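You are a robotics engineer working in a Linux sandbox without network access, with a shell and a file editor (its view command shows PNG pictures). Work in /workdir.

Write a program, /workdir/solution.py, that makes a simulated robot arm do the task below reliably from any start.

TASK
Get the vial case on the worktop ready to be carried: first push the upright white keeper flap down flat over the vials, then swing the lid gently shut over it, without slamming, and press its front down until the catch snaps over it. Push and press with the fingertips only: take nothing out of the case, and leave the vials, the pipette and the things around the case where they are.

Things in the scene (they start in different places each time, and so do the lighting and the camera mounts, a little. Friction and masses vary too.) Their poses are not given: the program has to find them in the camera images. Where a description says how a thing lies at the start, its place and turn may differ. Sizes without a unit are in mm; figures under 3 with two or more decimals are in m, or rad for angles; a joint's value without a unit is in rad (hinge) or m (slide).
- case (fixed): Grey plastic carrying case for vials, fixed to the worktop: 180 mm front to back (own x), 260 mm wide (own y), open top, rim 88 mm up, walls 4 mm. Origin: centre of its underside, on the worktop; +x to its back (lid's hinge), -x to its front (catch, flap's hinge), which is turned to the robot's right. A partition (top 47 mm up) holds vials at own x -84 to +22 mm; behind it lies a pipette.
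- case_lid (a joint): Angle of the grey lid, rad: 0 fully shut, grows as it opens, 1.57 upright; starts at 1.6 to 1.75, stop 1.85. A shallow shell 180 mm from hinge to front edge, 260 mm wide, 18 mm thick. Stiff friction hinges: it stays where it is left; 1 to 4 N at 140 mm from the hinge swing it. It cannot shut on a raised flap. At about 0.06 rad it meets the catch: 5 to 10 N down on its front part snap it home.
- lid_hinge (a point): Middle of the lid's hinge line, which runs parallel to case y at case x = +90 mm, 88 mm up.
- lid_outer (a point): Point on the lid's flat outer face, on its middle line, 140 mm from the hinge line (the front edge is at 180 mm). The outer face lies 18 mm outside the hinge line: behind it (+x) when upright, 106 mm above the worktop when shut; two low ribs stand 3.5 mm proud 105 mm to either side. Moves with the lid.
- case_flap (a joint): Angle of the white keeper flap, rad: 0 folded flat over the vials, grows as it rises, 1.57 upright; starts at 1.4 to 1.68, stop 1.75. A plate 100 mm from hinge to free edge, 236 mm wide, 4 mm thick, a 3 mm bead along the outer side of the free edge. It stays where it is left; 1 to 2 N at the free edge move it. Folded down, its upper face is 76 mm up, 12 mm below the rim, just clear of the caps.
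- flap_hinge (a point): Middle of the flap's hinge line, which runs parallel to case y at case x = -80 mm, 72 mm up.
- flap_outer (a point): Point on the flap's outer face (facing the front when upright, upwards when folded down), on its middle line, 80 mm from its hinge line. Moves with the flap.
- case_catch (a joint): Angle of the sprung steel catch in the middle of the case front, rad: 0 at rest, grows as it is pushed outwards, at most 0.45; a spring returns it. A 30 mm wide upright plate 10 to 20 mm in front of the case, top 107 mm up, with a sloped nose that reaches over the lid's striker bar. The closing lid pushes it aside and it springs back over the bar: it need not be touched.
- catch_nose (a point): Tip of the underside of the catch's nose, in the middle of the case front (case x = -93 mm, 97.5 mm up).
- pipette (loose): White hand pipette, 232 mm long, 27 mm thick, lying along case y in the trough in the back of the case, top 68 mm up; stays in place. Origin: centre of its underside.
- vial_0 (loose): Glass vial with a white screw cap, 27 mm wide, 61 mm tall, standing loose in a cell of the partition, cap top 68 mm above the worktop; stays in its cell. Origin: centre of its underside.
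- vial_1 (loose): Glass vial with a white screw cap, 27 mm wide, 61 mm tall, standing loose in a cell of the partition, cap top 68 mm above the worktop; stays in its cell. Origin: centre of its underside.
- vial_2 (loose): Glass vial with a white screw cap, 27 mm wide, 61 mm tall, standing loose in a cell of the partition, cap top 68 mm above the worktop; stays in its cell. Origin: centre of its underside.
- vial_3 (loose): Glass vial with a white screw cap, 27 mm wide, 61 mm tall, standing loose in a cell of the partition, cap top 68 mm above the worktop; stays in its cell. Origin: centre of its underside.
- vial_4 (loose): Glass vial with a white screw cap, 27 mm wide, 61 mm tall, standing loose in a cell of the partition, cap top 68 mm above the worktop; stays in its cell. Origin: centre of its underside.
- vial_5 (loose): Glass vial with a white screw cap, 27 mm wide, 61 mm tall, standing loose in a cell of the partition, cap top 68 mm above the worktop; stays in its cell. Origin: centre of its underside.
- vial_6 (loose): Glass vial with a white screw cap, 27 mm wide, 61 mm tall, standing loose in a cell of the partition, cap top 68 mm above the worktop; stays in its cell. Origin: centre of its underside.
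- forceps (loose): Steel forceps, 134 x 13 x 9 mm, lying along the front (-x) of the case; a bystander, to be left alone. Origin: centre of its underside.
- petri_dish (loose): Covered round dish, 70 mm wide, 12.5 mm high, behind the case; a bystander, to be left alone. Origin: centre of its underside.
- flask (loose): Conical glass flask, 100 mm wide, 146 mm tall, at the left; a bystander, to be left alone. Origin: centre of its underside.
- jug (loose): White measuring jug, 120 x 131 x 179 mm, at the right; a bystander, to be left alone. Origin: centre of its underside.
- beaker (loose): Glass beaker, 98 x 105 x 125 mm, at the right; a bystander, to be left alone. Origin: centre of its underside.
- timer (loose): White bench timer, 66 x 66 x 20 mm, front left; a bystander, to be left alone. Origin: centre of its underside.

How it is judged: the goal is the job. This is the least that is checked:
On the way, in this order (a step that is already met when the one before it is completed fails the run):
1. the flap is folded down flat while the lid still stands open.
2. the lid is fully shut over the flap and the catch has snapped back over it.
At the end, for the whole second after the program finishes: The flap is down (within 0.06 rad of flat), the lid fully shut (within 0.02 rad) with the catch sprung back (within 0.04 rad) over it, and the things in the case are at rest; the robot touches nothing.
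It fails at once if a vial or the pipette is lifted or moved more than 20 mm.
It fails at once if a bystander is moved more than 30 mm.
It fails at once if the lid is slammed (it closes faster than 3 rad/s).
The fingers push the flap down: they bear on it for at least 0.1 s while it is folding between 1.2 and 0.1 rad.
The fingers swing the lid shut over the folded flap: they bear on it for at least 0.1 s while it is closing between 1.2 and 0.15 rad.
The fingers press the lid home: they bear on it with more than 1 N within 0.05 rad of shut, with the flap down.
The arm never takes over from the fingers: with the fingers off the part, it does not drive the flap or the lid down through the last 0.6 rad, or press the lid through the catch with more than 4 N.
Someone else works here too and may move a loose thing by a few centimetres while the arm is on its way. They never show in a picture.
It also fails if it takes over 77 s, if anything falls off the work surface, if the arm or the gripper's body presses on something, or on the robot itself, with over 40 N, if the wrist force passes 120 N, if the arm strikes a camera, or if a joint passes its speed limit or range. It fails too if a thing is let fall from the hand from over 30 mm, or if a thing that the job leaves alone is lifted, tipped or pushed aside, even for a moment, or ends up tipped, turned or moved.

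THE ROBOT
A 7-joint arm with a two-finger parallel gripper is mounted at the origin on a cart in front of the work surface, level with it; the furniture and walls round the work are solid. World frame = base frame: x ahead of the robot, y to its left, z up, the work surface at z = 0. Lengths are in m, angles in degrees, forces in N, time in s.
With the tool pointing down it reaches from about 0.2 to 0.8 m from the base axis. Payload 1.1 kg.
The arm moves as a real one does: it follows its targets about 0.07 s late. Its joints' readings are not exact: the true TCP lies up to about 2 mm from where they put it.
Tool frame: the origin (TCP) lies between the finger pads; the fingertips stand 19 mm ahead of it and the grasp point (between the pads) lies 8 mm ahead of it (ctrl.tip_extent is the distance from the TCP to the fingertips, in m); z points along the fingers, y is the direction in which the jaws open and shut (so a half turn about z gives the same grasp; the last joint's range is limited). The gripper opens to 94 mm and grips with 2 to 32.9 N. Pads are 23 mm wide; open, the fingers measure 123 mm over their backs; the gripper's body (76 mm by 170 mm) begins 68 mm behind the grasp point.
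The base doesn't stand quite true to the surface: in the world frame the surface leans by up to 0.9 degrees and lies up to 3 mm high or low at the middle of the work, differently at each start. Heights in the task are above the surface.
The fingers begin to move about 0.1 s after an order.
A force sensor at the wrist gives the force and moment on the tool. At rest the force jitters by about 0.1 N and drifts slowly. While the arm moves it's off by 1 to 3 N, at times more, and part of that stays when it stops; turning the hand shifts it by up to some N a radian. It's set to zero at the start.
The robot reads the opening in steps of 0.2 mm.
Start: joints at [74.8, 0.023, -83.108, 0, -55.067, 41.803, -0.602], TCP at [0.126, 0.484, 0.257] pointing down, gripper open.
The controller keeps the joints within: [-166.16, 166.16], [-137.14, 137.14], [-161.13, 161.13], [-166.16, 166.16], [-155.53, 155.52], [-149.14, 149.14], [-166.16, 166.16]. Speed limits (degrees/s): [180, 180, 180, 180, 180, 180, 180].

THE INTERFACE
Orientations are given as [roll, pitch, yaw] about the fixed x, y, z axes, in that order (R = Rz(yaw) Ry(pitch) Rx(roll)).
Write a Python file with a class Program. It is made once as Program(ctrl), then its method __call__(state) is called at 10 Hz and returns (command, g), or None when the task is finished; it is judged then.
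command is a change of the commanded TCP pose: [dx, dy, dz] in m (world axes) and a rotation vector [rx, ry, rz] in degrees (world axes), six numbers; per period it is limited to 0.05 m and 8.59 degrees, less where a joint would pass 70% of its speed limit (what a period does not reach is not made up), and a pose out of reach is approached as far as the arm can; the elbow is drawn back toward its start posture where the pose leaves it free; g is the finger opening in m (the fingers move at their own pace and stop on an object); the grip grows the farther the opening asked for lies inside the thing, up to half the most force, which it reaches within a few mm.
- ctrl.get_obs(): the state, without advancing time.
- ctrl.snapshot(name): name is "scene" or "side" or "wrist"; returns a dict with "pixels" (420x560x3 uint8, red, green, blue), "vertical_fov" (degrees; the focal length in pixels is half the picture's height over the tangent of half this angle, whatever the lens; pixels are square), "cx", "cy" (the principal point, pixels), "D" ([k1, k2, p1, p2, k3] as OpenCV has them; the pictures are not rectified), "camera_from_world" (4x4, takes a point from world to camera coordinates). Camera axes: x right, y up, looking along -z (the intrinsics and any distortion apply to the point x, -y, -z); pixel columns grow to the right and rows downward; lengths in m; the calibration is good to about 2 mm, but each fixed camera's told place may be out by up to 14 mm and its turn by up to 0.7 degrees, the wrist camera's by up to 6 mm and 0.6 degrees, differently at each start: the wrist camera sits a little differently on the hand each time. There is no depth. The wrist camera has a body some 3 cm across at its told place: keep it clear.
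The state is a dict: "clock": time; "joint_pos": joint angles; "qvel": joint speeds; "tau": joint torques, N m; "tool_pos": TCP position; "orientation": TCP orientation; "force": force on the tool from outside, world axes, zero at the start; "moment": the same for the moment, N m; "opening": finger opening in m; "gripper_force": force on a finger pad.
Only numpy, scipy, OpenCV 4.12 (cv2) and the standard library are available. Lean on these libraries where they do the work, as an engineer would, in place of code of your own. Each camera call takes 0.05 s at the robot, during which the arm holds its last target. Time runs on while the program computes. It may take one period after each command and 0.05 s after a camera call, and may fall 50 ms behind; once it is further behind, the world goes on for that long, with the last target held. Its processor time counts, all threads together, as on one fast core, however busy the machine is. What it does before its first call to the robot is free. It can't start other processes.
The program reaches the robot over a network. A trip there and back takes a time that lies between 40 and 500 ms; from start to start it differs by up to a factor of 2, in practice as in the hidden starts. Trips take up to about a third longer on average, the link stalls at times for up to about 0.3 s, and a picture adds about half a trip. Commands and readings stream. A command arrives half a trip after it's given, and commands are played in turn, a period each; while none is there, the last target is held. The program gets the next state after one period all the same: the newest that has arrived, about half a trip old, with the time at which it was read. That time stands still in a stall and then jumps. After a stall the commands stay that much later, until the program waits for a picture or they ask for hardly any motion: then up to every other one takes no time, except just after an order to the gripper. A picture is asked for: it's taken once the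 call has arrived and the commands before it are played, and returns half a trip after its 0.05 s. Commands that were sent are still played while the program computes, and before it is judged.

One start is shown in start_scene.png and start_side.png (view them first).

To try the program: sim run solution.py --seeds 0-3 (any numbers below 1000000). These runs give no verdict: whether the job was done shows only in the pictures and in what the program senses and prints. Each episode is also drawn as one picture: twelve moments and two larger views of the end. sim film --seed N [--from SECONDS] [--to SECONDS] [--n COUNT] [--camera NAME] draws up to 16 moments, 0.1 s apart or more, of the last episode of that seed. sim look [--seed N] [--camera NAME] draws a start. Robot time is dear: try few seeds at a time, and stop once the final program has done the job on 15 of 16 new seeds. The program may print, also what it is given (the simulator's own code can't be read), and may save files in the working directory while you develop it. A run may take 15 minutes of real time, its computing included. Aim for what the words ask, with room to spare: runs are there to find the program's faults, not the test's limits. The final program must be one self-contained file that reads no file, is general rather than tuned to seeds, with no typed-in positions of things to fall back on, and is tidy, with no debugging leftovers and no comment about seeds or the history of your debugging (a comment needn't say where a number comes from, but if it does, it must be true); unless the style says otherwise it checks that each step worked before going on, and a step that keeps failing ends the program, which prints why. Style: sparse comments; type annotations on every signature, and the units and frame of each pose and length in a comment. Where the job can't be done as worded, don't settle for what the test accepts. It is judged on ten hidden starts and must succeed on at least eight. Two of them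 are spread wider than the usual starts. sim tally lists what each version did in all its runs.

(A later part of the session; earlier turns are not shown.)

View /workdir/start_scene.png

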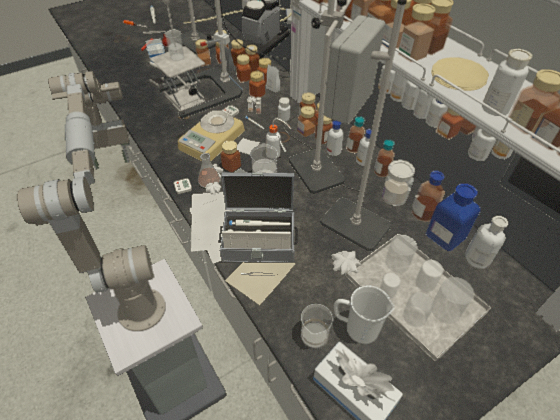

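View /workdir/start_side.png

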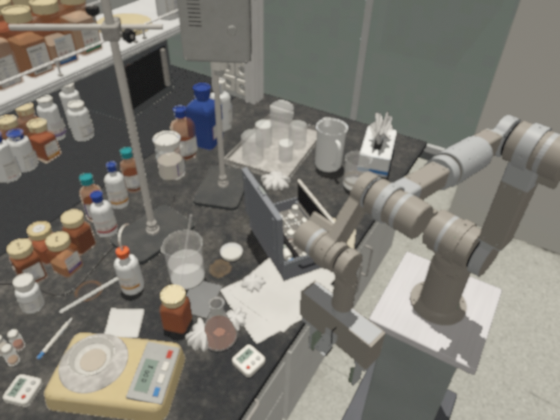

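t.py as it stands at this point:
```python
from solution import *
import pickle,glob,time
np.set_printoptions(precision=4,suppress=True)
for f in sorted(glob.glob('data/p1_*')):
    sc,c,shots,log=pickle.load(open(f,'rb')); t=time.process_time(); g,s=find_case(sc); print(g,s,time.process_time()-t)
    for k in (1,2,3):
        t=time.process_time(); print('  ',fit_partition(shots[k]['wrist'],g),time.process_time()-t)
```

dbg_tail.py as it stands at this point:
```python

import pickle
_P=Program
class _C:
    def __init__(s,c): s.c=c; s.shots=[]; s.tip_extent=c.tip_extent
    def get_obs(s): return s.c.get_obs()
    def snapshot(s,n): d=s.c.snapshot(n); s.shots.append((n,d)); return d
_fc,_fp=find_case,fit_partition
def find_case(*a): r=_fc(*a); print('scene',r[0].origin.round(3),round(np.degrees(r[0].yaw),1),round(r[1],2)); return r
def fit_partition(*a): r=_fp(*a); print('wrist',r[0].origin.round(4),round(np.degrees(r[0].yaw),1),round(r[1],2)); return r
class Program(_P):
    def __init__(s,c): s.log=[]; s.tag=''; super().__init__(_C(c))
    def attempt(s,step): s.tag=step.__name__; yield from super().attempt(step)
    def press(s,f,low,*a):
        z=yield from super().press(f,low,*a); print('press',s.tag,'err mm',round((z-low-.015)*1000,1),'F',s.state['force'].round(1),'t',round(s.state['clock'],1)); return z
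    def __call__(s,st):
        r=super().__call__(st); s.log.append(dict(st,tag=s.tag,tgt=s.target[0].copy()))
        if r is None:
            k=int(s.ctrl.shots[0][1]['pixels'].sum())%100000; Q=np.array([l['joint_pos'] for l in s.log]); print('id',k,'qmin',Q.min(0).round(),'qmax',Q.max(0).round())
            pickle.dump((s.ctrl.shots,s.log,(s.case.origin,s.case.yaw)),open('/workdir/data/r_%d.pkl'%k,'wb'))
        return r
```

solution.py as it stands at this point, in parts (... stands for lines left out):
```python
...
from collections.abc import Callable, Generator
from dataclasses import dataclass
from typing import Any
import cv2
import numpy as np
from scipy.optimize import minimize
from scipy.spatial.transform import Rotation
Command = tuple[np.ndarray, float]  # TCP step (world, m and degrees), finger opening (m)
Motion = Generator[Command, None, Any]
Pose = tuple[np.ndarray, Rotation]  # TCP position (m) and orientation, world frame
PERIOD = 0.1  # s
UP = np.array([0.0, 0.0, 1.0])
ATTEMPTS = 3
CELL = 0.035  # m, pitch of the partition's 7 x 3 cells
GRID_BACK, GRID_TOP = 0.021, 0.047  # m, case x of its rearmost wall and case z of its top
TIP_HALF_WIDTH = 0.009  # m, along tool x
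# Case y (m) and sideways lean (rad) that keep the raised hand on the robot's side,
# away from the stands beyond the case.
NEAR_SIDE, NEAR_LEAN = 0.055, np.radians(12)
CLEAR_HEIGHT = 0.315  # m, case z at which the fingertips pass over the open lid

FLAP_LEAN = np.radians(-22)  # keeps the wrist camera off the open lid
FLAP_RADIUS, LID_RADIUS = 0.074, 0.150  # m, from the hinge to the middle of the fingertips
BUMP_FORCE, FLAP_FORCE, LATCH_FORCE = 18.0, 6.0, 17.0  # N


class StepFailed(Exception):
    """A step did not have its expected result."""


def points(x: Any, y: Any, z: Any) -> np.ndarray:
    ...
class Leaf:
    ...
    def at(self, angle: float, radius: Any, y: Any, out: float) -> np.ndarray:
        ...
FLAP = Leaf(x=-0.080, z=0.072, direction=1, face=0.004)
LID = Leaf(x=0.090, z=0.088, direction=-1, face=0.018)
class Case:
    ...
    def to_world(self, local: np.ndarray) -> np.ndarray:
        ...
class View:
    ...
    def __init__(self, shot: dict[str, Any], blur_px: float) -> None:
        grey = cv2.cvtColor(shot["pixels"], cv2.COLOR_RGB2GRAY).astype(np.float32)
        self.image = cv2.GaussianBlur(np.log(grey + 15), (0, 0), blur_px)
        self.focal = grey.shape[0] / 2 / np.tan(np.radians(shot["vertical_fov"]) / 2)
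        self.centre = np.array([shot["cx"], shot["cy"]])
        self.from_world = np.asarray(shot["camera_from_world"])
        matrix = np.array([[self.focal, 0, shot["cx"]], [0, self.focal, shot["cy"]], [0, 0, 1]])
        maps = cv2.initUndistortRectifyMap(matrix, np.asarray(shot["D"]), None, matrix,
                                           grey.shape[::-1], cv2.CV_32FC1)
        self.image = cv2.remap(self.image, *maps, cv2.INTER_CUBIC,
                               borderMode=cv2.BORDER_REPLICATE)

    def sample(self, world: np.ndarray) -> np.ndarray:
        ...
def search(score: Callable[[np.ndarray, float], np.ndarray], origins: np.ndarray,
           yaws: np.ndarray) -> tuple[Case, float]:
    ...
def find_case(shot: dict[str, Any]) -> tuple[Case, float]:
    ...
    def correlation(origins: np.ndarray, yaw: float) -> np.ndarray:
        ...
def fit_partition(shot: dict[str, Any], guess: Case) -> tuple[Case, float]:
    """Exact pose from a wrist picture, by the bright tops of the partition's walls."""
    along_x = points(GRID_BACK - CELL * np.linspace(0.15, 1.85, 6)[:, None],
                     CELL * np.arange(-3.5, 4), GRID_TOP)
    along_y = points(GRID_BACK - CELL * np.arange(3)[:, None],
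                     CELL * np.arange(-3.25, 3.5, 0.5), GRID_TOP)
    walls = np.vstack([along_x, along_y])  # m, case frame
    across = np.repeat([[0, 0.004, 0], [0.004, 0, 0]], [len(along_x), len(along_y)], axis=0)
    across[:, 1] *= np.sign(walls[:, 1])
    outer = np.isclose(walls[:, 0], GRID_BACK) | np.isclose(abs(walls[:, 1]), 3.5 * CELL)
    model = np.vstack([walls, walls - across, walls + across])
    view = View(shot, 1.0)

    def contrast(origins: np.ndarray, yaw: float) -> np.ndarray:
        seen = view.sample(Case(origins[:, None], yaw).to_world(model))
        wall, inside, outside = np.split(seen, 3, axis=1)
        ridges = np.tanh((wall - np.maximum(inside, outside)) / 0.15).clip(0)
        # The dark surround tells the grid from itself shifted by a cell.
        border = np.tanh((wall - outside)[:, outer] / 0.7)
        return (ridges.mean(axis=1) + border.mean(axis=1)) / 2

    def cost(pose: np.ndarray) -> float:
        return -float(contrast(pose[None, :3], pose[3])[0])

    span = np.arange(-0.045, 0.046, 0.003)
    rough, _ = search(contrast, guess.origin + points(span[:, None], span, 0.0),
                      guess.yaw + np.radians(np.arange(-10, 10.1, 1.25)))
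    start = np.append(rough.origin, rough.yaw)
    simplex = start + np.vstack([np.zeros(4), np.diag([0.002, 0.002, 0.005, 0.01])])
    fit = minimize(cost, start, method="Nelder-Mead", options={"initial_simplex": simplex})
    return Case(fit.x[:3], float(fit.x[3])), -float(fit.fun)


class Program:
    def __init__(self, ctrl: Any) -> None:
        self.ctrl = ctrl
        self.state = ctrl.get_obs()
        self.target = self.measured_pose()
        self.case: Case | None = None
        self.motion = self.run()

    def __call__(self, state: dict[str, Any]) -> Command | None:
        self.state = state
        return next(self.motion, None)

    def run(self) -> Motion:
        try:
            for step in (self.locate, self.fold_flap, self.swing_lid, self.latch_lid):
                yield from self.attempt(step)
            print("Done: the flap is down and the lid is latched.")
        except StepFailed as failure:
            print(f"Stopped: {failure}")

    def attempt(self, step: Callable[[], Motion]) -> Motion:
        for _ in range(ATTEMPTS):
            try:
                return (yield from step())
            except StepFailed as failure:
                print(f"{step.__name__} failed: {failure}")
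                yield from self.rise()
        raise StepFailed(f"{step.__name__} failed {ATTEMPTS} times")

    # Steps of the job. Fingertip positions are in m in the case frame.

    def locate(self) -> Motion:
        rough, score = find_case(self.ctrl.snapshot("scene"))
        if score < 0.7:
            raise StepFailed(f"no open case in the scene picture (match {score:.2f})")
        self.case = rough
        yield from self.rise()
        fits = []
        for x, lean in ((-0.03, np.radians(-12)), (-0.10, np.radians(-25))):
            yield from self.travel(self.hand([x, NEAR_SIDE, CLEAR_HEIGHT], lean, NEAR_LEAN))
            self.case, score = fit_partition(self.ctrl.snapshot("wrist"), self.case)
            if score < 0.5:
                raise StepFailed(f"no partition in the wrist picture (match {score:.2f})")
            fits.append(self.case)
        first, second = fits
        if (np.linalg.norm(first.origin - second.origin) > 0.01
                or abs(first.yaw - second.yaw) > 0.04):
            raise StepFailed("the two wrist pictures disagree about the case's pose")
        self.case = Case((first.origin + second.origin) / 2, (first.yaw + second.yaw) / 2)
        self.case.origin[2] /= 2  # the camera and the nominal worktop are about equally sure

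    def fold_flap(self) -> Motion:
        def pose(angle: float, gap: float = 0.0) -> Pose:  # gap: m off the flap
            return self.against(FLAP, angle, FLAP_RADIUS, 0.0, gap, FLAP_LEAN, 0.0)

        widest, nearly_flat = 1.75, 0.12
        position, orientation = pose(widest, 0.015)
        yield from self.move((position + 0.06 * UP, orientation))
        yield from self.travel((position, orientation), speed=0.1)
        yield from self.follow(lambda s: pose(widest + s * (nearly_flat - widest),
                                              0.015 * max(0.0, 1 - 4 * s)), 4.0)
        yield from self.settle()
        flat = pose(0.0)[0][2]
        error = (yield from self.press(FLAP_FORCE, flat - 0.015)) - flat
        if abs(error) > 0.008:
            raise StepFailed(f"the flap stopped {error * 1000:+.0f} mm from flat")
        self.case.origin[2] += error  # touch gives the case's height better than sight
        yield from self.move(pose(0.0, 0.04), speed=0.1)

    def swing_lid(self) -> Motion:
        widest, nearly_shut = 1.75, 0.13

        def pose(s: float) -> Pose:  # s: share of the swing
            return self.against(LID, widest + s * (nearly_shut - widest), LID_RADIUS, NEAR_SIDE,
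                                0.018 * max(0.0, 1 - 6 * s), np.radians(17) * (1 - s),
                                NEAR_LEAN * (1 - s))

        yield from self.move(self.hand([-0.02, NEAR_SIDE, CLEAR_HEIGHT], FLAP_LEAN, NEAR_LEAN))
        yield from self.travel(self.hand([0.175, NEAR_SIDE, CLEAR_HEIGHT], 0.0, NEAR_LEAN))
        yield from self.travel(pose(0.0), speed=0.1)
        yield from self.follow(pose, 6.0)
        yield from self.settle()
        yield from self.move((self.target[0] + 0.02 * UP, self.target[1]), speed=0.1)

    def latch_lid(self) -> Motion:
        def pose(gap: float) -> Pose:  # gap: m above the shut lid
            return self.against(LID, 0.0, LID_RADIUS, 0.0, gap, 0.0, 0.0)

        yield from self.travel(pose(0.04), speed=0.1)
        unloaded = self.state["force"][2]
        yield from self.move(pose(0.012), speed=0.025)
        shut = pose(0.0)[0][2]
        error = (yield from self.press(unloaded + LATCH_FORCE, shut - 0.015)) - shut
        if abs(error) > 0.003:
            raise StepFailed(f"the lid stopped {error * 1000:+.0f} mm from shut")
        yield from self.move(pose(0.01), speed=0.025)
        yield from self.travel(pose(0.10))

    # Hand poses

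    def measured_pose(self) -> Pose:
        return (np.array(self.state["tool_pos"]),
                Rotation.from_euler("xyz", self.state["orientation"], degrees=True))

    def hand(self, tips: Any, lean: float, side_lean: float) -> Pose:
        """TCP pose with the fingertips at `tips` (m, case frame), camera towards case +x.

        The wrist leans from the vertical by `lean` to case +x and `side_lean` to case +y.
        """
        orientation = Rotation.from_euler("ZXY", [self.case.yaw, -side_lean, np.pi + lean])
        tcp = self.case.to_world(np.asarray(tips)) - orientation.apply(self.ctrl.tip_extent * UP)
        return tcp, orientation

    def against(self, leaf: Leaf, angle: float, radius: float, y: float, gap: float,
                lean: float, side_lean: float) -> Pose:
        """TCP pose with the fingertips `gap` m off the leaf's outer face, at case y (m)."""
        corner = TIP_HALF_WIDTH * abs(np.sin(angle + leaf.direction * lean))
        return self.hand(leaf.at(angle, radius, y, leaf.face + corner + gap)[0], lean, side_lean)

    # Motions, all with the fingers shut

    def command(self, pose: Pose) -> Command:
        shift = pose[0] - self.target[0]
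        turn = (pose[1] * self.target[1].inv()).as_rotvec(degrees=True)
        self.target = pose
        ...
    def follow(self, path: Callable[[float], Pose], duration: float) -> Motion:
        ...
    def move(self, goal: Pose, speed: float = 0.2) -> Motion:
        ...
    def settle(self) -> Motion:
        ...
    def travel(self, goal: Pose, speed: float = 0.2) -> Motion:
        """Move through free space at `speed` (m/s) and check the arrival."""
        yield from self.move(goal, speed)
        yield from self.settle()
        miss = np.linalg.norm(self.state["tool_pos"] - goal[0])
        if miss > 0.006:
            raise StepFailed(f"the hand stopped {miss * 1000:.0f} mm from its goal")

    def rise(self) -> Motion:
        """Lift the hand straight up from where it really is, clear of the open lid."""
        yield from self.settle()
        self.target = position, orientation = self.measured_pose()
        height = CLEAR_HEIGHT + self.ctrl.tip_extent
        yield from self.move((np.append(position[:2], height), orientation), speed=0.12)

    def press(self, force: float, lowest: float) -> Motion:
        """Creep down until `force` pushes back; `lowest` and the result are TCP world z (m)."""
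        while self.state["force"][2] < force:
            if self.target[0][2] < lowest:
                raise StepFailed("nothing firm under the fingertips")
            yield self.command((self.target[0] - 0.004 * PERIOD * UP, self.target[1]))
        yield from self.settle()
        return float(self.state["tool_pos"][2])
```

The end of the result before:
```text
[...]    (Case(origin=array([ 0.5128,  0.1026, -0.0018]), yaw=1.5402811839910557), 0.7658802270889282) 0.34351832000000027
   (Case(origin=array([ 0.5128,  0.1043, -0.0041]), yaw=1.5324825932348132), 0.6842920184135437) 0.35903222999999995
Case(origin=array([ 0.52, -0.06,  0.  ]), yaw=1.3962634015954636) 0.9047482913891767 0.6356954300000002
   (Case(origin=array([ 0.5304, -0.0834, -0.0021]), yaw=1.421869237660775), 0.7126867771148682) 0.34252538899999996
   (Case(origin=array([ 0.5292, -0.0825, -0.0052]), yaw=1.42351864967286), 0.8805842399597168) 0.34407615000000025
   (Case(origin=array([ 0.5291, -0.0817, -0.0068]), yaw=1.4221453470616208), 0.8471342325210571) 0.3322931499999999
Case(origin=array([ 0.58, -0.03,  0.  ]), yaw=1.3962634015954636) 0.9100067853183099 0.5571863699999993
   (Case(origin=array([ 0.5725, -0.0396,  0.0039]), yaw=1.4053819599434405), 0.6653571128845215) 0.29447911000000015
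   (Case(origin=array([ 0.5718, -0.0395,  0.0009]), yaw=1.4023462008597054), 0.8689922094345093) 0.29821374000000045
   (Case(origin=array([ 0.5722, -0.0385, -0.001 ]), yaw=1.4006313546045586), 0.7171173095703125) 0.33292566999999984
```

```bash
cd /workdir; python3 - <<'E'
s=open('solution.py').read()
a=s.index("    across[:, 1] *= np.sign"); b=s.index("    def cost(")
s=s[:a]+'''    foam_bar = points(0.031, np.linspace(-0.11, 0.11, 12), 0.06)
    case_sides = points(np.linspace(-0.04, 0.015, 6), [[-0.126], [0.126]], 0.07)
    model = np.vstack([walls, walls - across, walls + across, foam_bar, case_sides])
    view = View(shot, 1.0)

    def contrast(origins: np.ndarray, yaw: float) -> np.ndarray:
        seen = view.sample(Case(origins[:, None], yaw).to_world(model))
        wall, before, after, surround = np.split(seen, len(walls) * np.arange(1, 4), axis=1)
        ridges = np.tanh((wall - np.maximum(before, after)) / 0.15).clip(0)
        # The dark surround tells the grid from itself shifted by a cell.
        border = np.tanh((before.mean(axis=1, keepdims=True) - surround) / 0.5)
        return (ridges.mean(axis=1) + border.mean(axis=1)) / 2

'''+s[b:]
open('solution.py','w').write(s)
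E
python3 t.py; cat > t2.py <<'E'
from solution import *
import pickle,glob
for f in sorted(glob.glob('data/p1_*')):
    sc,c,shots,log=pickle.load(open(f,'rb')); g,s=find_case(sc)
    for k in (1,2):
        c,s=fit_partition(shots[k]['wrist'],g)
        print(round(s,2),[round(fit_partition(shots[k]['wrist'],Case(c.to_world(np.array(d)),c.yaw))[1],2) for d in ([.07,0,0],[-.07,0,0],[0,.07,0],[0,-.07,0])])
E
python3 t2.py
cat solution.py dbg_tail.py > dbg.py; sim run dbg.py --seeds 0
```

```text
Case(origin=array([0.53, 0.11, 0.  ]), yaw=1.5707963267948966) 0.8840923748130941 0.5260923879999999
   (Case(origin=array([ 0.5138,  0.102 , -0.0009]), yaw=1.5436325402478615), 0.7666206359863281) 0.30133312
   (Case(origin=array([ 0.5127,  0.1027, -0.0027]), yaw=1.5427292884093986), 0.7905188798904419) 0.28320554
   (Case(origin=array([ 0.5129,  0.1053, -0.006 ]), yaw=1.5344817199352738), 0.7583634853363037) 0.3438251299999999
Case(origin=array([ 0.52, -0.06,  0.  ]), yaw=1.3962634015954636) 0.9047482913891767 0.5073218700000002
   (Case(origin=array([ 0.5304, -0.0825, -0.0025]), yaw=1.4243183025855237), 0.7835466861724854) 0.29273806999999996
   (Case(origin=array([ 0.5293, -0.0822, -0.0075]), yaw=1.4231520074268156), 0.8808344602584839) 0.3238015700000001
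   (Case(origin=array([ 0.5287, -0.0822, -0.0064]), yaw=1.424230461146941), 0.8540008664131165) 0.3114566700000001
Case(origin=array([ 0.58, -0.03,  0.  ]), yaw=1.3962634015954636) 0.9100067853183099 0.49544831999999994
   (Case(origin=array([ 0.5726, -0.0381,  0.0026]), yaw=1.403465035831362), 0.704615592956543) 0.29958861999999975
   (Case(origin=array([ 0.5718, -0.039 , -0.0025]), yaw=1.404234233756262), 0.8607051968574524) 0.3281525089999997
   (Case(origin=array([ 0.5723, -0.0376, -0.0034]), yaw=1.4030992945576397), 0.7515143156051636) 0.34745118999999924
0.77 [0.54, 0.45, 0.52, 0.57]
0.79 [0.61, 0.44, 0.46, 0.58]
0.78 [0.56, 0.61, 0.43, 0.56]
0.88 [0.6, 0.61, 0.57, 0.67]
0.7 [0.59, 0.3, 0.44, 0.52]
0.86 [0.61, 0.51, 0.61, 0.68]
seed 0: ran (37.01 s, 0.64 s of it while the program computed)
  peaks (forces smoothed over 0.04 s; joint_speed as a share of its limit): {'wrist_N': 21.1, 'joint_speed': 0.36}
  printed:
    scene [ 0.58 -0.03  0.  ] 80.0 0.91
    wrist [ 0.5733 -0.04   -0.001 ] 80.4 0.84
    wrist [ 0.573  -0.0385 -0.0039] 80.5 0.83
    press fold_flap err mm 3.9 F [-3.5 -0.4  9.4] t 15.1
    press latch_lid err mm -0.5 F [-6.5  1.5 20. ] t 33.8
    Done: the flap is down and the lid is latched.
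    id 52306 qmin [ -36.  -26.  -95.  -21.  -64.   34. -114.] qmax [ 75.  19. -72.  28. -46.  49.  -1.]
seed 0 drawn, picture: /workdir/pics/film_8_0.png
1 run
```

View /workdir/pics/film_8_0.png

```bash
cd /workdir; cat > tr.py <<'E'
import pickle,sys,numpy as np
from scipy.spatial.transform import Rotation as Ro
np.set_printoptions(suppress=True)
sh,log,(o,yaw)=pickle.load(open(f'data/r_{sys.argv[1]}.pkl','rb')); R=Ro.from_euler('z',-yaw)
for l in log[::int(sys.argv[4]) if len(sys.argv)>4 else 1]:
    if float(sys.argv[2])<=l['clock']<=float(sys.argv[3]):
        tip=l['tool_pos']+Ro.from_euler('xyz',l['orientation'],degrees=True).apply([0,0,.019])
        print(round(l['clock'],1),l['tag'][:5],(R.apply(tip-o)*1000).round(1),round((l['tool_pos'][2]-l['tgt'][2])*1000,1),R.apply(l['force']).round(1))
E
python3 tr.py 52306 10 16 2; python3 tr.py 52306 22 30 3; python3 tr.py 52306 30 35.5; sim film --seed 0 --from 10 --to 15.5 --n 8 --camera side;  sim film --seed 0 --from 21 --to 34 --n 12 --camera side
```

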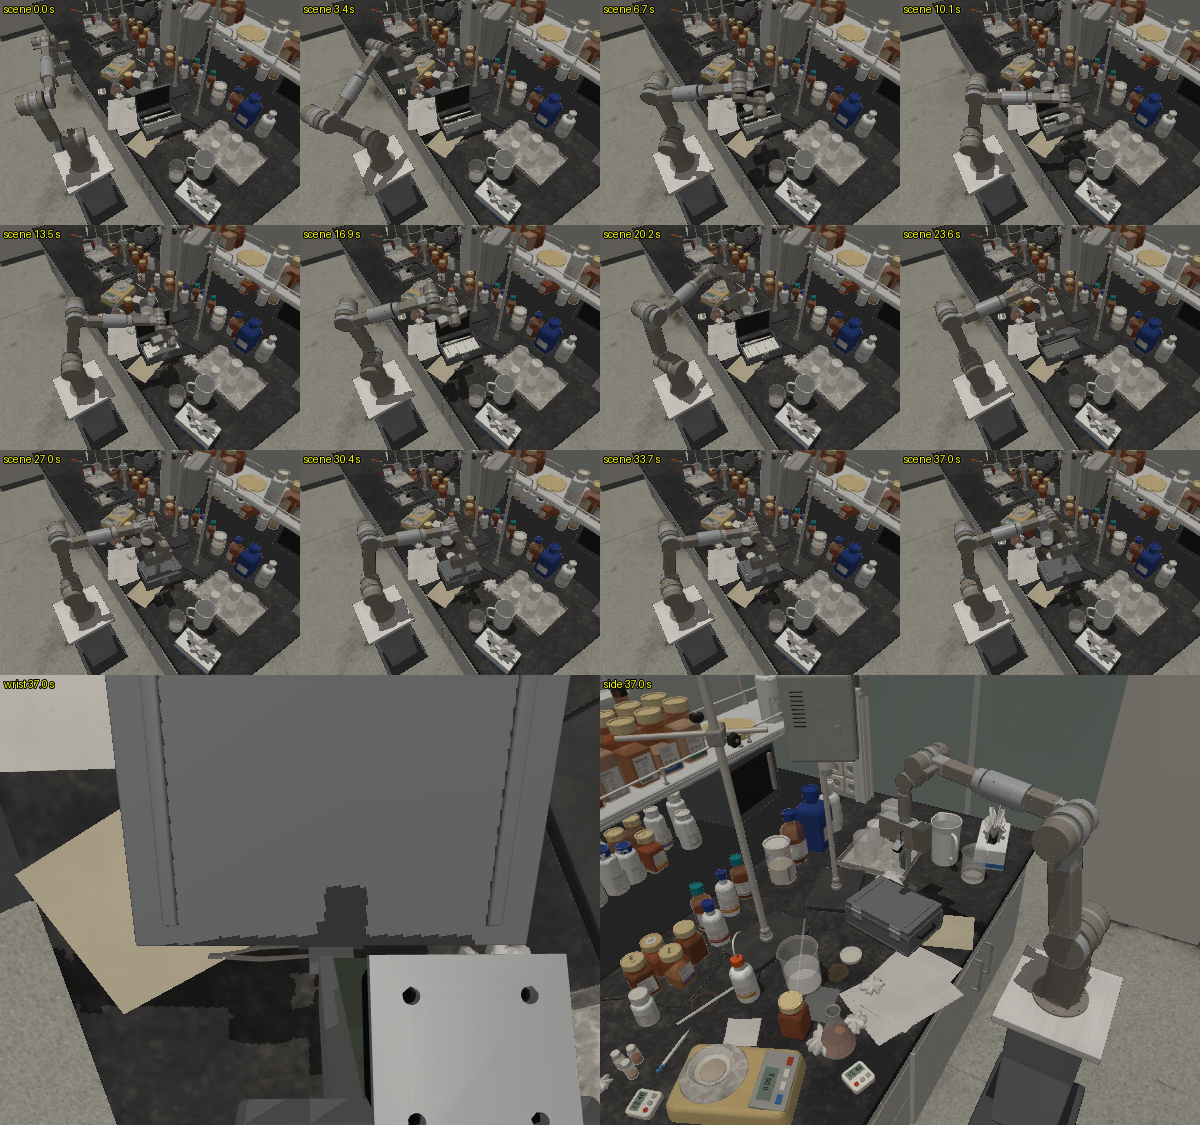

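```text
10.2 fold_ [-86.4  -0.  144.2] 1.7 [-0.9  0.9  0.9]
10.4 fold_ [-74.4  -0.  143.6] 2.9 [-0.9  0.1 -0.3]
10.6 fold_ [-64.8   0.2 142. ] 4.6 [-1.5 -0.3  0.4]
10.8 fold_ [-54.9   0.9 139.5] 6.7 [-1.9  0.3  0.5]
11.0 fold_ [-45.6   0.9 135.2] 8.3 [-1.4  0.1 -0.1]
11.2 fold_ [-36.6   0.6 129.8] 9.8 [-0.8  1.4 -0.3]
11.4 fold_ [-29.   -0.1 124.4] 12.0 [-1.4  0.8  0.5]
11.6 fold_ [-21.8  -0.7 118.5] 13.6 [-0.4  0.8  0.8]
11.8 fold_ [-16.1  -0.9 110.7] 12.7 [-0.1  0.3  1.3]
12.0 fold_ [-12.4  -0.4 101.4] 8.4 [ 0.2 -0.2  0.9]
12.2 fold_ [-10.3  -0.2  95.7] 6.8 [ 0.2 -0.2  1.2]
12.4 fold_ [-8.8 -0.2 91.3] 5.5 [0.5 0.4 1.3]
12.6 fold_ [-7.8 -0.2 87.6] 3.7 [ 0.4 -0.2  1. ]
12.8 fold_ [-7.3 -0.1 85.3] 2.0 [ 0.  -0.2  1.1]
13.0 fold_ [-7.  -0.  84.1] 0.9 [-0.6 -0.4  1.1]
13.2 fold_ [-6.9 -0.  84.1] 1.2 [-0.4 -0.4  1. ]
13.4 fold_ [-6.9 -0.  84. ] 2.0 [-0.4 -0.1  1.1]
13.6 fold_ [-6.9 -0.1 83.5] 2.2 [-0.1 -0.2  0.9]
13.8 fold_ [-6.6  0.  82.2] 1.8 [-0.3 -0.4  1.1]
14.0 fold_ [-6.6  0.  81.6] 1.9 [0.3 0.  1.5]
14.2 fold_ [-6.6  0.  80.8] 1.9 [0.6 0.3 1.2]
14.4 fold_ [-6.7  0.  80.1] 2.0 [0.5 0.4 1.4]
14.6 fold_ [-6.7  0.  79.6] 2.3 [0.6 0.7 3.4]
14.8 fold_ [-6.7 -0.  79.5] 2.6 [0.4 2.2 7.2]
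15.0 fold_ [-6.6 -0.  79.4] 2.5 [-1.2  2.8  9.1]
15.2 fold_ [-6.6 -0.1 79.4] -12.2 [-1.1  3.4  9.4]
15.4 fold_ [-6.6  0.1 79.6] -35.7 [-1.3 -1.4  3.5]
15.6 swing [ -5.    2.2 100.2] -23.2 [-1.4 -0.1  0.5]
15.8 swing [ -4.4  -0.5 120.9] -32.2 [ 0.4 -0.2 -0.2]
16.0 swing [ -3.7   3.1 142.8] -60.4 [0.3 0.8 0.5]
22.1 swing [ 67.2  54.9 239.3] 5.7 [ 2.5  0.3 -1.8]
22.5 swing [ 50.   54.9 235.8] 9.2 [ 2.4  1.2 -0.2]
22.8 swing [ 33.3  54.9 229.8] 12.8 [1.9 0.5 0.3]
23.1 swing [ 13.6  55.6 220.1] 14.6 [ 1.6  0.2 -0. ]
23.4 swing [ -1.8  56.  210.7] 18.2 [1.9 0.5 0.1]
23.7 swing [-16.9  55.1 198.6] 19.6 [0.  2.9 1.3]
24.0 swing [-28.9  55.1 183.1] 17.4 [0.1 1.4 0.8]
24.1 swing [-31.   55.1 179.9] 26.5 [ 0.6  1.5 -0.1]
24.6 swing [-43.6  54.7 159. ] 16.2 [1.5 0.3 1.5]
24.9 swing [-49.1  54.7 147.6] 12.9 [1.2 0.4 0.1]
25.2 swing [-52.6  54.8 138.4] 9.3 [ 0.5 -0.   0.2]
25.5 swing [-54.5  54.9 132.3] 5.6 [ 1.1 -0.3  0.5]
25.8 swing [-55.6  54.9 128.2] 1.7 [1.1 0.1 1. ]
26.1 swing [-55.9  54.9 127.2] -1.1 [0.8 0.2 1. ]
26.4 swing [-55.9  55.  127.2] -17.3 [-0.1 -0.9  1. ]
26.7 latch [-55.9  55.7 141.3] -5.1 [0.8 0.7 0.1]
26.9 latch [-55.9  49.9 150.5] 4.5 [ 0.6  1.4 -0.2]
27.3 latch [-57.9  23.2 148.7] 2.7 [ 0.2  0.3 -1.1]
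27.6 latch [-59.7   0.2 146.7] 0.7 [0.3 0.2 0.1]
27.9 latch [-59.7   0.3 146.7] 2.6 [0.2 0.5 0. ]
28.2 latch [-59.7  -0.3 146.9] 11.2 [0.  0.7 0.1]
28.4 latch [-59.7  -2.8 144.7] 19.7 [-0.1  0.8  0.9]
28.8 latch [-59.7  -0.3 132.7] 14.2 [0.3 0.3 0.4]
29.1 latch [-59.7  -0.2 123.1] 5.9 [-0.5  0.1  0.9]
29.4 latch [-59.7  -0.1 118.7] 2.7 [-0.6  0.5  0.6]
29.7 latch [-59.7  -0.1 116.9] 2.1 [-0.6  0.4  0.3]
30.0 latch [-59.7  -0.1 115.8] 2.2 [-0.4  0.8  2.2]
30.1 latch [-59.7  -0.1 115.8] 2.6 [-0.6  1.4  3.8]
30.1 latch [-59.7  -0.1 115.7] 2.9 [-0.6  1.8  5.1]
30.1 latch [-59.7  -0.1 115.7] 3.3 [-0.6  1.8  5.1]
30.4 latch [-59.8  -0.1 115.3] 3.3 [-1.3  1.7  5.9]
30.5 latch [-59.8  -0.1 115.1] 3.5 [-1.8  2.1  6.5]
30.6 latch [-59.8  -0.1 114.9] 3.7 [-2.3  2.3  7. ]
30.7 latch [-59.9  -0.1 114.3] 3.5 [-3.6  2.5  8.4]
30.8 latch [-59.9  -0.1 114. ] 3.6 [-4.   2.7  9.1]
30.9 latch [-59.9  -0.2 113.8] 3.8 [-4.7  3.3  9.7]
31.0 latch [-59.9  -0.1 113.6] 4.0 [-5.3  3.3 10.3]
31.1 latch [-59.9  -0.2 113.3] 4.1 [-6.   3.2  9.5]
31.2 latch [-59.8  -0.2 112. ] 3.2 [-3.   1.3  4. ]
31.3 latch [-59.7  -0.2 110.1] 1.7 [ 0.7 -0.1  1.4]
31.4 latch [-59.7  -0.2 109.6] 1.6 [-0.6 -0.2  1.7]
31.5 latch [-59.7  -0.2 109.3] 1.7 [-1.2  0.1  1.3]
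31.6 latch [-59.7   0.2 108.6] 1.4 [ 0.   0.3 -0. ]
31.7 latch [-59.7   0.5 108.1] 1.3 [0.2 0.4 0.1]
31.8 latch [-59.7   0.3 107.9] 1.5 [0.2 0.1 0. ]
31.8 latch [-59.7   0.3 107.9] 1.9 [0.2 0.  0.2]
31.8 latch [-59.7   0.3 107.9] 2.3 [0.2 0.  0.2]
32.1 latch [-59.7  -0.  107.5] 2.3 [ 0.1 -0.  -0.1]
32.2 latch [-59.7  -0.4 107.5] 2.7 [0.1 0.2 0.2]
32.3 latch [-59.7  -0.3 107. ] 2.6 [0.2 0.  0. ]
32.4 latch [-59.7   0.  105.9] 1.9 [0.4 0.3 0.3]
32.5 latch [-59.7   0.  105.8] 2.2 [0.5 0.8 3. ]
32.6 latch [-59.7   0.  105.8] 2.6 [0.4 1.5 3.6]
32.7 latch [-59.7   0.  105.8] 3.0 [0.3 2.4 4.7]
32.8 latch [-59.7   0.  105.7] 3.3 [0.4 2.5 8.1]
32.9 latch [-59.7   0.  105.7] 3.7 [0.3 3.3 8.5]
33.0 latch [-59.7  -0.  105.7] 4.1 [0.4 3.3 8.4]
33.1 latch [-59.7   0.  105.6] 4.4 [ 0.4  3.9 12.3]
33.2 latch [-59.7  -0.  105.6] 4.8 [ 0.4  4.2 12.6]
33.3 latch [-59.7  -0.  105.6] 5.2 [ 0.3  4.9 12.8]
33.4 latch [-59.7  -0.  105.6] 5.6 [ 0.5  5.8 16.7]
33.5 latch [-59.7  -0.  105.5] 5.5 [ 0.5  5.5 17.4]
33.6 latch [-59.7  -0.  105.5] 5.5 [ 0.5  6.2 19.1]
33.7 latch [-59.7  -0.  105.5] 5.5 [ 0.4  6.5 20. ]
33.8 latch [-59.7  -0.1 105.5] 4.7 [ 0.4  6.6 20. ]
33.9 latch [-59.7  -0.1 105.5] 2.5 [ 0.3  6.6 20.2]
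34.0 latch [-59.7  -0.  105.5] -0.7 [ 0.2  6.8 20.1]
34.1 latch [-59.7  -0.1 105.5] -4.3 [ 0.4  6.6 20.1]
34.2 latch [-59.7  -0.  105.5] -7.5 [ 0.4  6.6 20.1]
34.3 latch [-59.7   0.  105.5] -9.7 [ 0.3  4.1 18.5]
34.4 latch [-59.7   0.  105.7] -10.3 [0.1 0.5 8.8]
34.4 latch [-59.7   0.  105.7] -18.9 [0.1 0.3 7.8]
34.6 latch [-59.6   2.4 107.2] -39.9 [-0.1  0.5  0.1]
34.7 latch [-59.6   1.7 109.6] -65.3 [0.3 0.3 0.4]
34.8 latch [-59.5   1.4 114.3] -83.1 [ 0.8 -0.2 -0.5]
34.9 latch [-59.2   1.8 126.5] -79.5 [ 2.1  1.1 -0.8]
35.0 latch [-59.2   1.  149.1] -56.9 [-1.5  0.8 -2.2]
35.1 latch [-59.3  -0.7 180.4] -25.6 [-0.9 -1.6  0.2]
35.2 latch [-59.3  -1.6 199.4] -6.6 [-0.8  0.1  1.9]
35.3 latch [-59.3  -1.7 208.9] 2.9 [-0.1  0.8  1.2]
35.4 latch [-59.3  -1.  208.8] 2.8 [-0.   0.2 -0.3]
35.5 latch [-59.3  -0.9 208.9] 2.9 [-0.2  0.1 -0.1]
picture: /workdir/pics/part_0_0.png
picture: /workdir/pics/part_1_0.png
```

View /workdir/pics/part_0_0.png

View /workdir/pics/part_1_0.png

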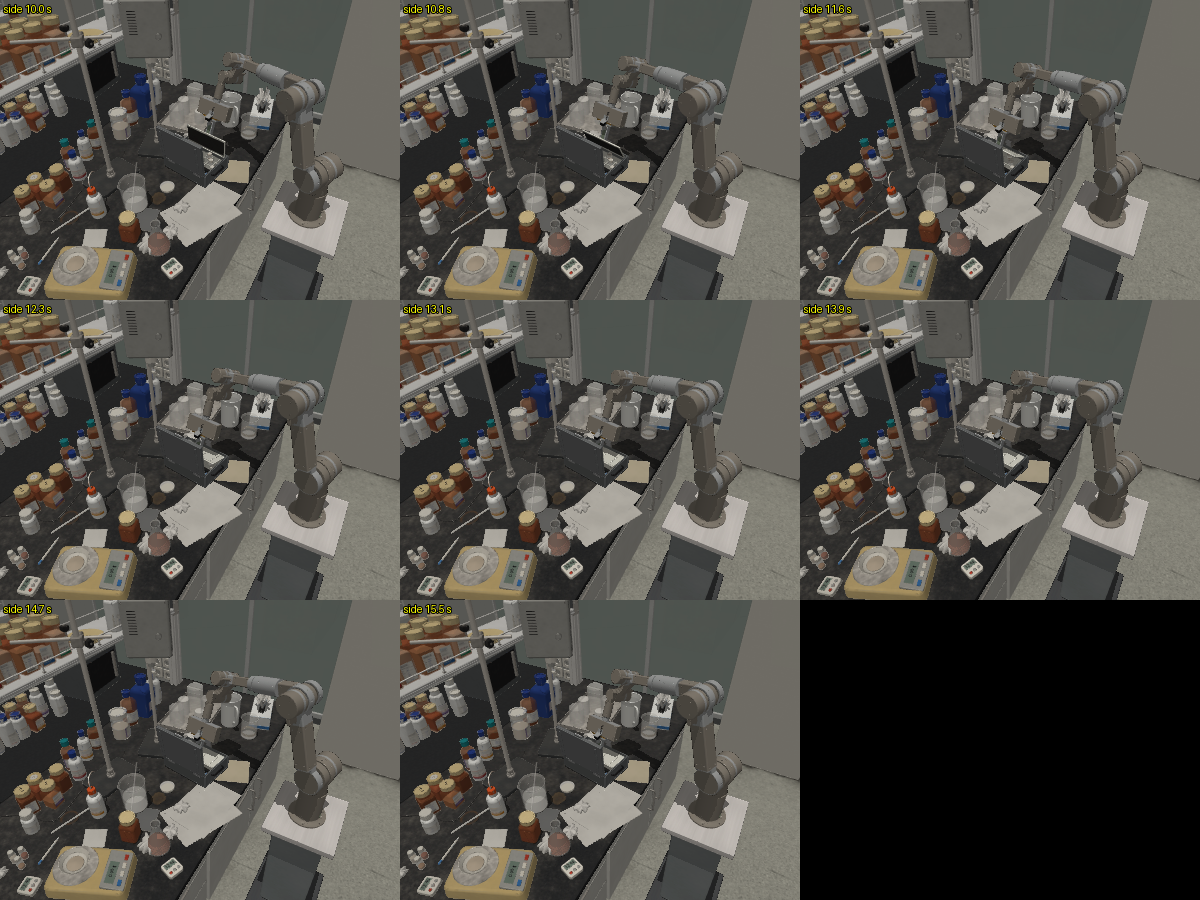

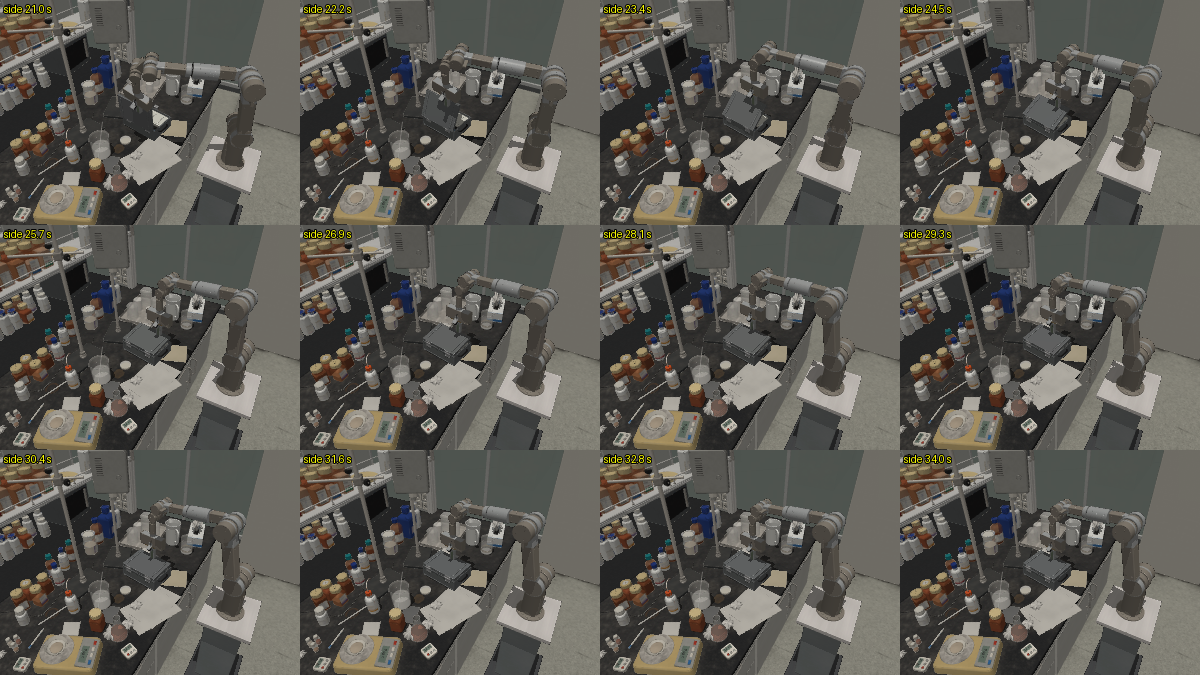

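```bash
cd /workdir; python3 - <<'E'
s=open('solution.py').read()
def rep(a,b):
    global s
    assert s.count(a)==1,a
    s=s.replace(a,b)
def between(a,b,new):
    global s
    i=s.index(a); j=s.index(b,i) if b else len(s); s=s[:i]+new+s[j:]
rep("BUMP_FORCE, FLAP_FORCE, LATCH_FORCE = 18.0, 6.0, 17.0  # N\n",
"""TOUCH_FORCE, FLAP_FORCE, LATCH_FORCE = 2.5, 7.0, 19.0  # N, at which each press ends
SNAP_DROP = 2.0  # N, least fall in force when the catch lets the lid through
BUMP_FORCE = 18.0  # N, more than any intended push needs
""")
rep("""        self.image = cv2.GaussianBlur(np.log(grey + 15), (0, 0), blur_px)
""","""        smooth = cv2.GaussianBlur(np.log(grey + 15), (0, 0), blur_px)
""")
rep("""cv2.remap(self.image, *maps, cv2.INTER_CUBIC,
                               borderMode""","cv2.remap(smooth, *maps, cv2.INTER_CUBIC, borderMode")
between("    model = np.vstack([walls, walls - across","class Program",'''    beside = np.vstack([walls - across, walls + across])
    view = View(shot, 1.0)

    def seen(local: np.ndarray, origins: np.ndarray, yaw: float) -> np.ndarray:
        return view.sample(Case(origins[:, None], yaw).to_world(local))

    def ridges(origins: np.ndarray, yaw: float) -> np.ndarray:
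        flanks = np.maximum(*np.split(seen(beside, origins, yaw), 2, axis=1))
        return np.tanh((seen(walls, origins, yaw) - flanks) / 0.15).clip(0).mean(axis=1)

    def match(origins: np.ndarray, yaw: float) -> np.ndarray:
        # The dark surround tells the grid from itself shifted by a cell.
        inside = seen(beside[::3], origins, yaw).mean(axis=1, keepdims=True)
        surround = seen(np.vstack([foam_bar, case_sides]), origins, yaw)
        return (ridges(origins, yaw) + np.tanh((inside - surround) / 0.5).mean(axis=1)) / 2

    span = np.arange(-0.045, 0.046, 0.003)
    rough, score = search(match, guess.origin + points(span[:, None], span, 0.0),
                          guess.yaw + np.radians(np.arange(-10, 10.1, 1.25)))
    start = np.append(rough.origin, rough.yaw)
    simplex = start + np.vstack([np.zeros(4), np.diag([0.002, 0.002, 0.005, 0.01])])
    fit = minimize(lambda pose: -ridges(pose[None, :3], pose[3])[0], start,
                   method="Nelder-Mead", options={"initial_simplex": simplex})
    return Case(fit.x[:3], float(fit.x[3])), score


''')
rep("(self.locate, self.fold_flap, self.swing_lid, self.latch_lid):","(self.spot_case, self.measure_case, self.fold_flap, self.swing_lid,\n                         self.latch_lid):")
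between("    def locate(","        first, second",'''    def spot_case(self) -> Motion:
        self.case, score = find_case(self.ctrl.snapshot("scene"))
        if score < 0.7:
            raise StepFailed(f"no open case in the scene picture (match {score:.2f})")
        yield from self.rise()

    def measure_case(self) -> Motion:
        fits = []
        for x, lean in ((-0.03, np.radians(-12)), (-0.10, np.radians(-25))):
            yield from self.travel(self.hand([x, NEAR_SIDE, CLEAR_HEIGHT], lean, NEAR_LEAN))
            fit, score = fit_partition(self.ctrl.snapshot("wrist"), self.case)
            if score < 0.5:
                raise StepFailed(f"no partition in the wrist picture (match {score:.2f})")
            self.case = fit
            fits.append(fit)
''')
rep("""        yield from self.travel((position, orientation), speed=0.1)
""","""        yield from self.travel((position, orientation), speed=0.06)
        unloaded = self.state["force"][2]
""")
rep("""        error = (yield from self.press(FLAP_FORCE, flat - 0.015)) - flat
        if abs(error) > 0.008:""","""        error, _ = yield from self.press(unloaded + FLAP_FORCE, pose(0.0))
        if abs(error) > 0.009:""")
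rep("        flat = pose(0.0)[0][2]\n","")
rep("yield from self.move(pose(0.0, 0.04), speed=0.1)","yield from self.move(pose(0.0, 0.04), speed=0.05)")
between("        yield from self.travel(pose(0.0), speed=0.1)","    # Hand poses",'''        yield from self.travel(pose(0.0), speed=0.06)
        yield from self.follow(pose, 6.0)
        yield from self.settle()
        yield from self.move((self.target[0] + 0.02 * UP, self.target[1]), speed=0.05)
        yield from self.travel(self.over_lid(0.04), speed=0.06)
        unloaded = self.state["force"][2]
        yield from self.move(self.over_lid(0.014), speed=0.025)
        yield from self.press(unloaded + TOUCH_FORCE, self.over_lid(0.0))  # is the lid there?

    def latch_lid(self) -> Motion:
        yield from self.travel(self.over_lid(0.016), speed=0.06)
        unloaded = self.state["force"][2]
        error, drop = yield from self.press(unloaded + LATCH_FORCE, self.over_lid(0.0))
        if abs(error) > 0.003:
            raise StepFailed(f"the lid stopped {error * 1000:+.0f} mm from shut")
        if max(drop, self.snap) < SNAP_DROP:
            raise StepFailed("the lid is down, but the catch was not felt to snap")
        yield from self.move(self.over_lid(0.01), speed=0.02)
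        yield from self.travel(self.over_lid(0.15), speed=0.12)

''')
rep("    # Motions, all",'''    def over_lid(self, gap: float) -> Pose:
        """TCP pose with the fingertips `gap` m above the shut lid, just behind the catch."""
        return self.against(LID, 0.0, LID_RADIUS, 0.0, gap, 0.0, 0.0)

    # Motions, all''')
between("    def rise(",None,'''    def rise(self) -> Motion:
        """Lift the hand straight up, clear of the open lid, and go on from where it got to."""
        yield from self.settle()
        lift = CLEAR_HEIGHT + self.ctrl.tip_extent - self.state["tool_pos"][2]
        yield from self.move((self.target[0] + lift * UP, self.target[1]), speed=0.12)
        yield from self.settle()
        self.target = self.measured_pose()

    def press(self, force: float, expected: Pose) -> Motion:
        """Creep down until `force` pushes back; return the height (m) above `expected`."""
        peak = -np.inf
        while (felt := self.state["force"][2]) < force:
            if self.target[0][2] < expected[0][2] - 0.015:
                raise StepFailed("nothing firm under the fingertips")
            peak = max(peak, felt)
            self.force_drop = max(self.force_drop, peak - felt)
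            yield self.command((self.target[0] - CREEP * PERIOD * UP, self.target[1]))
        yield from self.settle()
        return float(self.state["tool_pos"][2] - expected[0][2])
''')
rep("error, _ = yield","error = yield"); rep("error, drop = yield","error = yield"); rep("max(drop, self.snap)","self.force_drop")
rep("        self.motion = self.run()","        self.force_drop = 0.0  # N, the largest fall in force during a press\n        self.motion = self.run()")
rep("        yield from self.move(self.over_lid(0.014), speed=0.025)\n","        yield from self.move(self.over_lid(0.014), speed=0.025)\n        self.force_drop = 0.0\n")
rep("""        yield from self.move(self.over_lid(0.01), speed=0.02)
""","""        print(f"The catch snapped ({self.force_drop:.1f} N drop); "
              f"the lid stopped {error * 1000:+.1f} mm from its shut height.")
        yield from self.move(self.over_lid(0.01), speed=0.02)
""")
rep("BUMP_FORCE = 18.0  # N, more than any intended push needs\n","BUMP_FORCE = 18.0  # N, far more than swinging the flap or the lid takes\nCREEP = 0.004  # m/s, slow enough for force readings that arrive late\n")
open('solution.py','w').write(s)
d=open('dbg_tail.py').read().replace("round((z-low-.015)*1000,1)","round(z*1000,1)"); open('dbg_tail.py','w').write(d)
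E
python3 t.py; cat solution.py dbg_tail.py > dbg.py; sim run dbg.py --seeds 1-5
```

```text
Case(origin=array([0.53, 0.11, 0.  ]), yaw=1.5707963267948966) 0.8840923748130941 0.5848111
   (Case(origin=array([ 0.5139,  0.1018, -0.0011]), yaw=1.543490728871304), 0.6700608730316162) 0.44974071999999987
   (Case(origin=array([ 0.5128,  0.1025, -0.0025]), yaw=1.5424826327416792), 0.6809375286102295) 0.4511614800000001
   (Case(origin=array([ 0.5131,  0.1049, -0.0053]), yaw=1.5338962048228242), 0.6560302972793579) 0.47992564999999976
Case(origin=array([ 0.52, -0.06,  0.  ]), yaw=1.3962634015954636) 0.9047482913891767 0.5436932400000001
   (Case(origin=array([ 0.5305, -0.0826, -0.0019]), yaw=1.422769247761346), 0.6673097610473633) 0.3384869100000003
   (Case(origin=array([ 0.5293, -0.0825, -0.0066]), yaw=1.4229962317693712), 0.7693090438842773) 0.3643260589999997
   (Case(origin=array([ 0.5292, -0.0818, -0.0074]), yaw=1.4234342528755335), 0.7076539397239685) 0.39191573999999996
Case(origin=array([ 0.58, -0.03,  0.  ]), yaw=1.3962634015954636) 0.9100067853183099 0.6374542200000004
   (Case(origin=array([ 0.5728, -0.038 ,  0.0042]), yaw=1.4064013766217338), 0.6374189257621765) 0.35985303
   (Case(origin=array([ 0.5721, -0.0393, -0.0011]), yaw=1.4038100871464962), 0.7974631786346436) 0.3573732500000002
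   (Case(origin=array([ 0.5724, -0.0385, -0.0018]), yaw=1.4028198998977066), 0.6602243781089783) 0.3768202600000006
seed 1: ran (42.42 s, 0.67 s of it while the program computed)
  peaks (forces smoothed over 0.04 s; joint_speed as a share of its limit): {'wrist_N': 23.21, 'joint_speed': 0.39}
  printed:
    scene [0.53 0.11 0.  ] 90.0 0.88
    wrist [ 0.5147  0.1024 -0.0045] 88.3 0.65
    wrist [ 0.5141  0.1035 -0.0066] 88.3 0.71
    press fold_flap err mm 3.7 F [-2.4 -0.9 10. ] t 15.5
    press swing_lid err mm 10.2 F [-0.9 -0.6  5.5] t 31.6
    press latch_lid err mm -0.0 F [-5.9 -0.5 22.6] t 38.5
    The catch snapped (10.0 N drop); the lid stopped -0.0 mm from its shut height.
    Done: the flap is down and the lid is latched.
    id 36093 qmin [ -25.  -23. -100.  -20.  -62.   29. -110.] qmax [ 75.   8. -73.  28. -48.  49.  -1.]
seed 2: ran (44.68 s, 0.66 s of it while the program computed)
  peaks (forces smoothed over 0.04 s; joint_speed as a share of its limit): {'wrist_N': 24.87, 'joint_speed': 0.39}
  printed:
    scene [ 0.52 -0.06  0.  ] 80.0 0.9
    wrist [ 0.5301 -0.0832 -0.0044] 81.6 0.66
    wrist [ 0.5302 -0.082  -0.0069] 81.6 0.77
    press fold_flap err mm 1.6 F [-3.  -0.6 10.8] t 16.8
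    press swing_lid err mm 9.1 F [-2.1 -1.8  6.4] t 33.7
    press latch_lid err mm -0.6 F [-7.7  2.  23.5] t 40.6
    The catch snapped (9.2 N drop); the lid stopped -0.6 mm from its shut height.
    Done: the flap is down and the lid is latched.
    id 36822 qmin [ -43.  -32.  -99.  -21.  -67.   31. -121.] qmax [ 75.  18. -73.  28. -48.  49.  -1.]
seed 3: ran (43.43 s, 0.68 s of it while the program computed)
  peaks (forces smoothed over 0.04 s; joint_speed as a share of its limit): {'wrist_N': 22.73, 'joint_speed': 0.32}
  printed:
    scene [0.52 0.02 0.  ] 55.0 0.9
    wrist [ 5.225e-01  2.660e-02 -4.000e-04] 53.0 0.75
    wrist [ 0.5215  0.0265 -0.0013] 53.5 0.75
    press fold_flap err mm -1.4 F [-4.6 -2.8 10.8] t 16.8
    press swing_lid err mm 9.3 F [-1.9 -0.8  5. ] t 33.0
    press latch_lid err mm -0.7 F [-7.2 -0.1 21.3] t 39.6
    The catch snapped (10.0 N drop); the lid stopped -0.7 mm from its shut height.
    Done: the flap is down and the lid is latched.
    id 30979 qmin [ -29.  -34. -109.  -18.  -64.   20.  -85.] qmax [ 75.  26. -59.  22. -46.  57.  -1.]
seed 4: ran (42.83 s, 0.69 s of it while the program computed)
  peaks (forces smoothed over 0.04 s; joint_speed as a share of its limit): {'wrist_N': 25.76, 'joint_speed': 0.34}
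  printed:
    scene [0.55 0.02 0.  ] 55.0 0.89
    wrist [ 0.5637  0.0131 -0.0021] 57.2 0.63
    wrist [ 0.5639  0.0142 -0.0033] 57.1 0.72
    press fold_flap err mm 5.1 F [-3.2 -1.9 10.8] t 15.7
    press swing_lid err mm 9.9 F [-1.5  0.8  5.8] t 32.0
    press latch_lid err mm 0.1 F [-6.8  0.3 23.9] t 38.8
    The catch snapped (10.1 N drop); the lid stopped +0.1 mm from its shut height.
    Done: the flap is down and the lid is latched.
    id 82273 qmin [ -28.  -25. -100.  -19.  -63.   24.  -88.] qmax [ 75.  28. -55.  23. -45.  58.  -1.]
seed 5: ran (44.9 s, 0.7 s of it while the program computed)
  peaks (forces smoothed over 0.04 s; joint_speed as a share of its limit): {'wrist_N': 23.32, 'joint_speed': 0.4}
  printed:
    scene [ 0.51 -0.11  0.  ] 75.0 0.91
    wrist [ 0.521  -0.1056 -0.0055] 74.8 0.65
    wrist [ 0.5201 -0.1043 -0.0046] 74.8 0.67
    press fold_flap err mm 0.5 F [-3.4 -1.1 10.3] t 17.4
    press swing_lid err mm 8.7 F [-1.4 -1.   6.2] t 34.1
    press latch_lid err mm -0.6 F [-6.1  1.5 22.6] t 40.9
    The catch snapped (9.4 N drop); the lid stopped -0.6 mm from its shut height.
    Done: the flap is down and the lid is latched.
    id 27311 qmin [ -47.  -35. -100.  -21.  -68.   31. -118.] qmax [ 75.  14. -73.  28. -48.  49.  -1.]
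seed 1 drawn, picture: /workdir/pics/film_13_1.png
seed 2 drawn, picture: /workdir/pics/film_13_2.png
seed 3 drawn, picture: /workdir/pics/film_13_3.png
seed 4 drawn, picture: /workdir/pics/film_13_4.png
seed 5 drawn, picture: /workdir/pics/film_13_5.png
5 run
```

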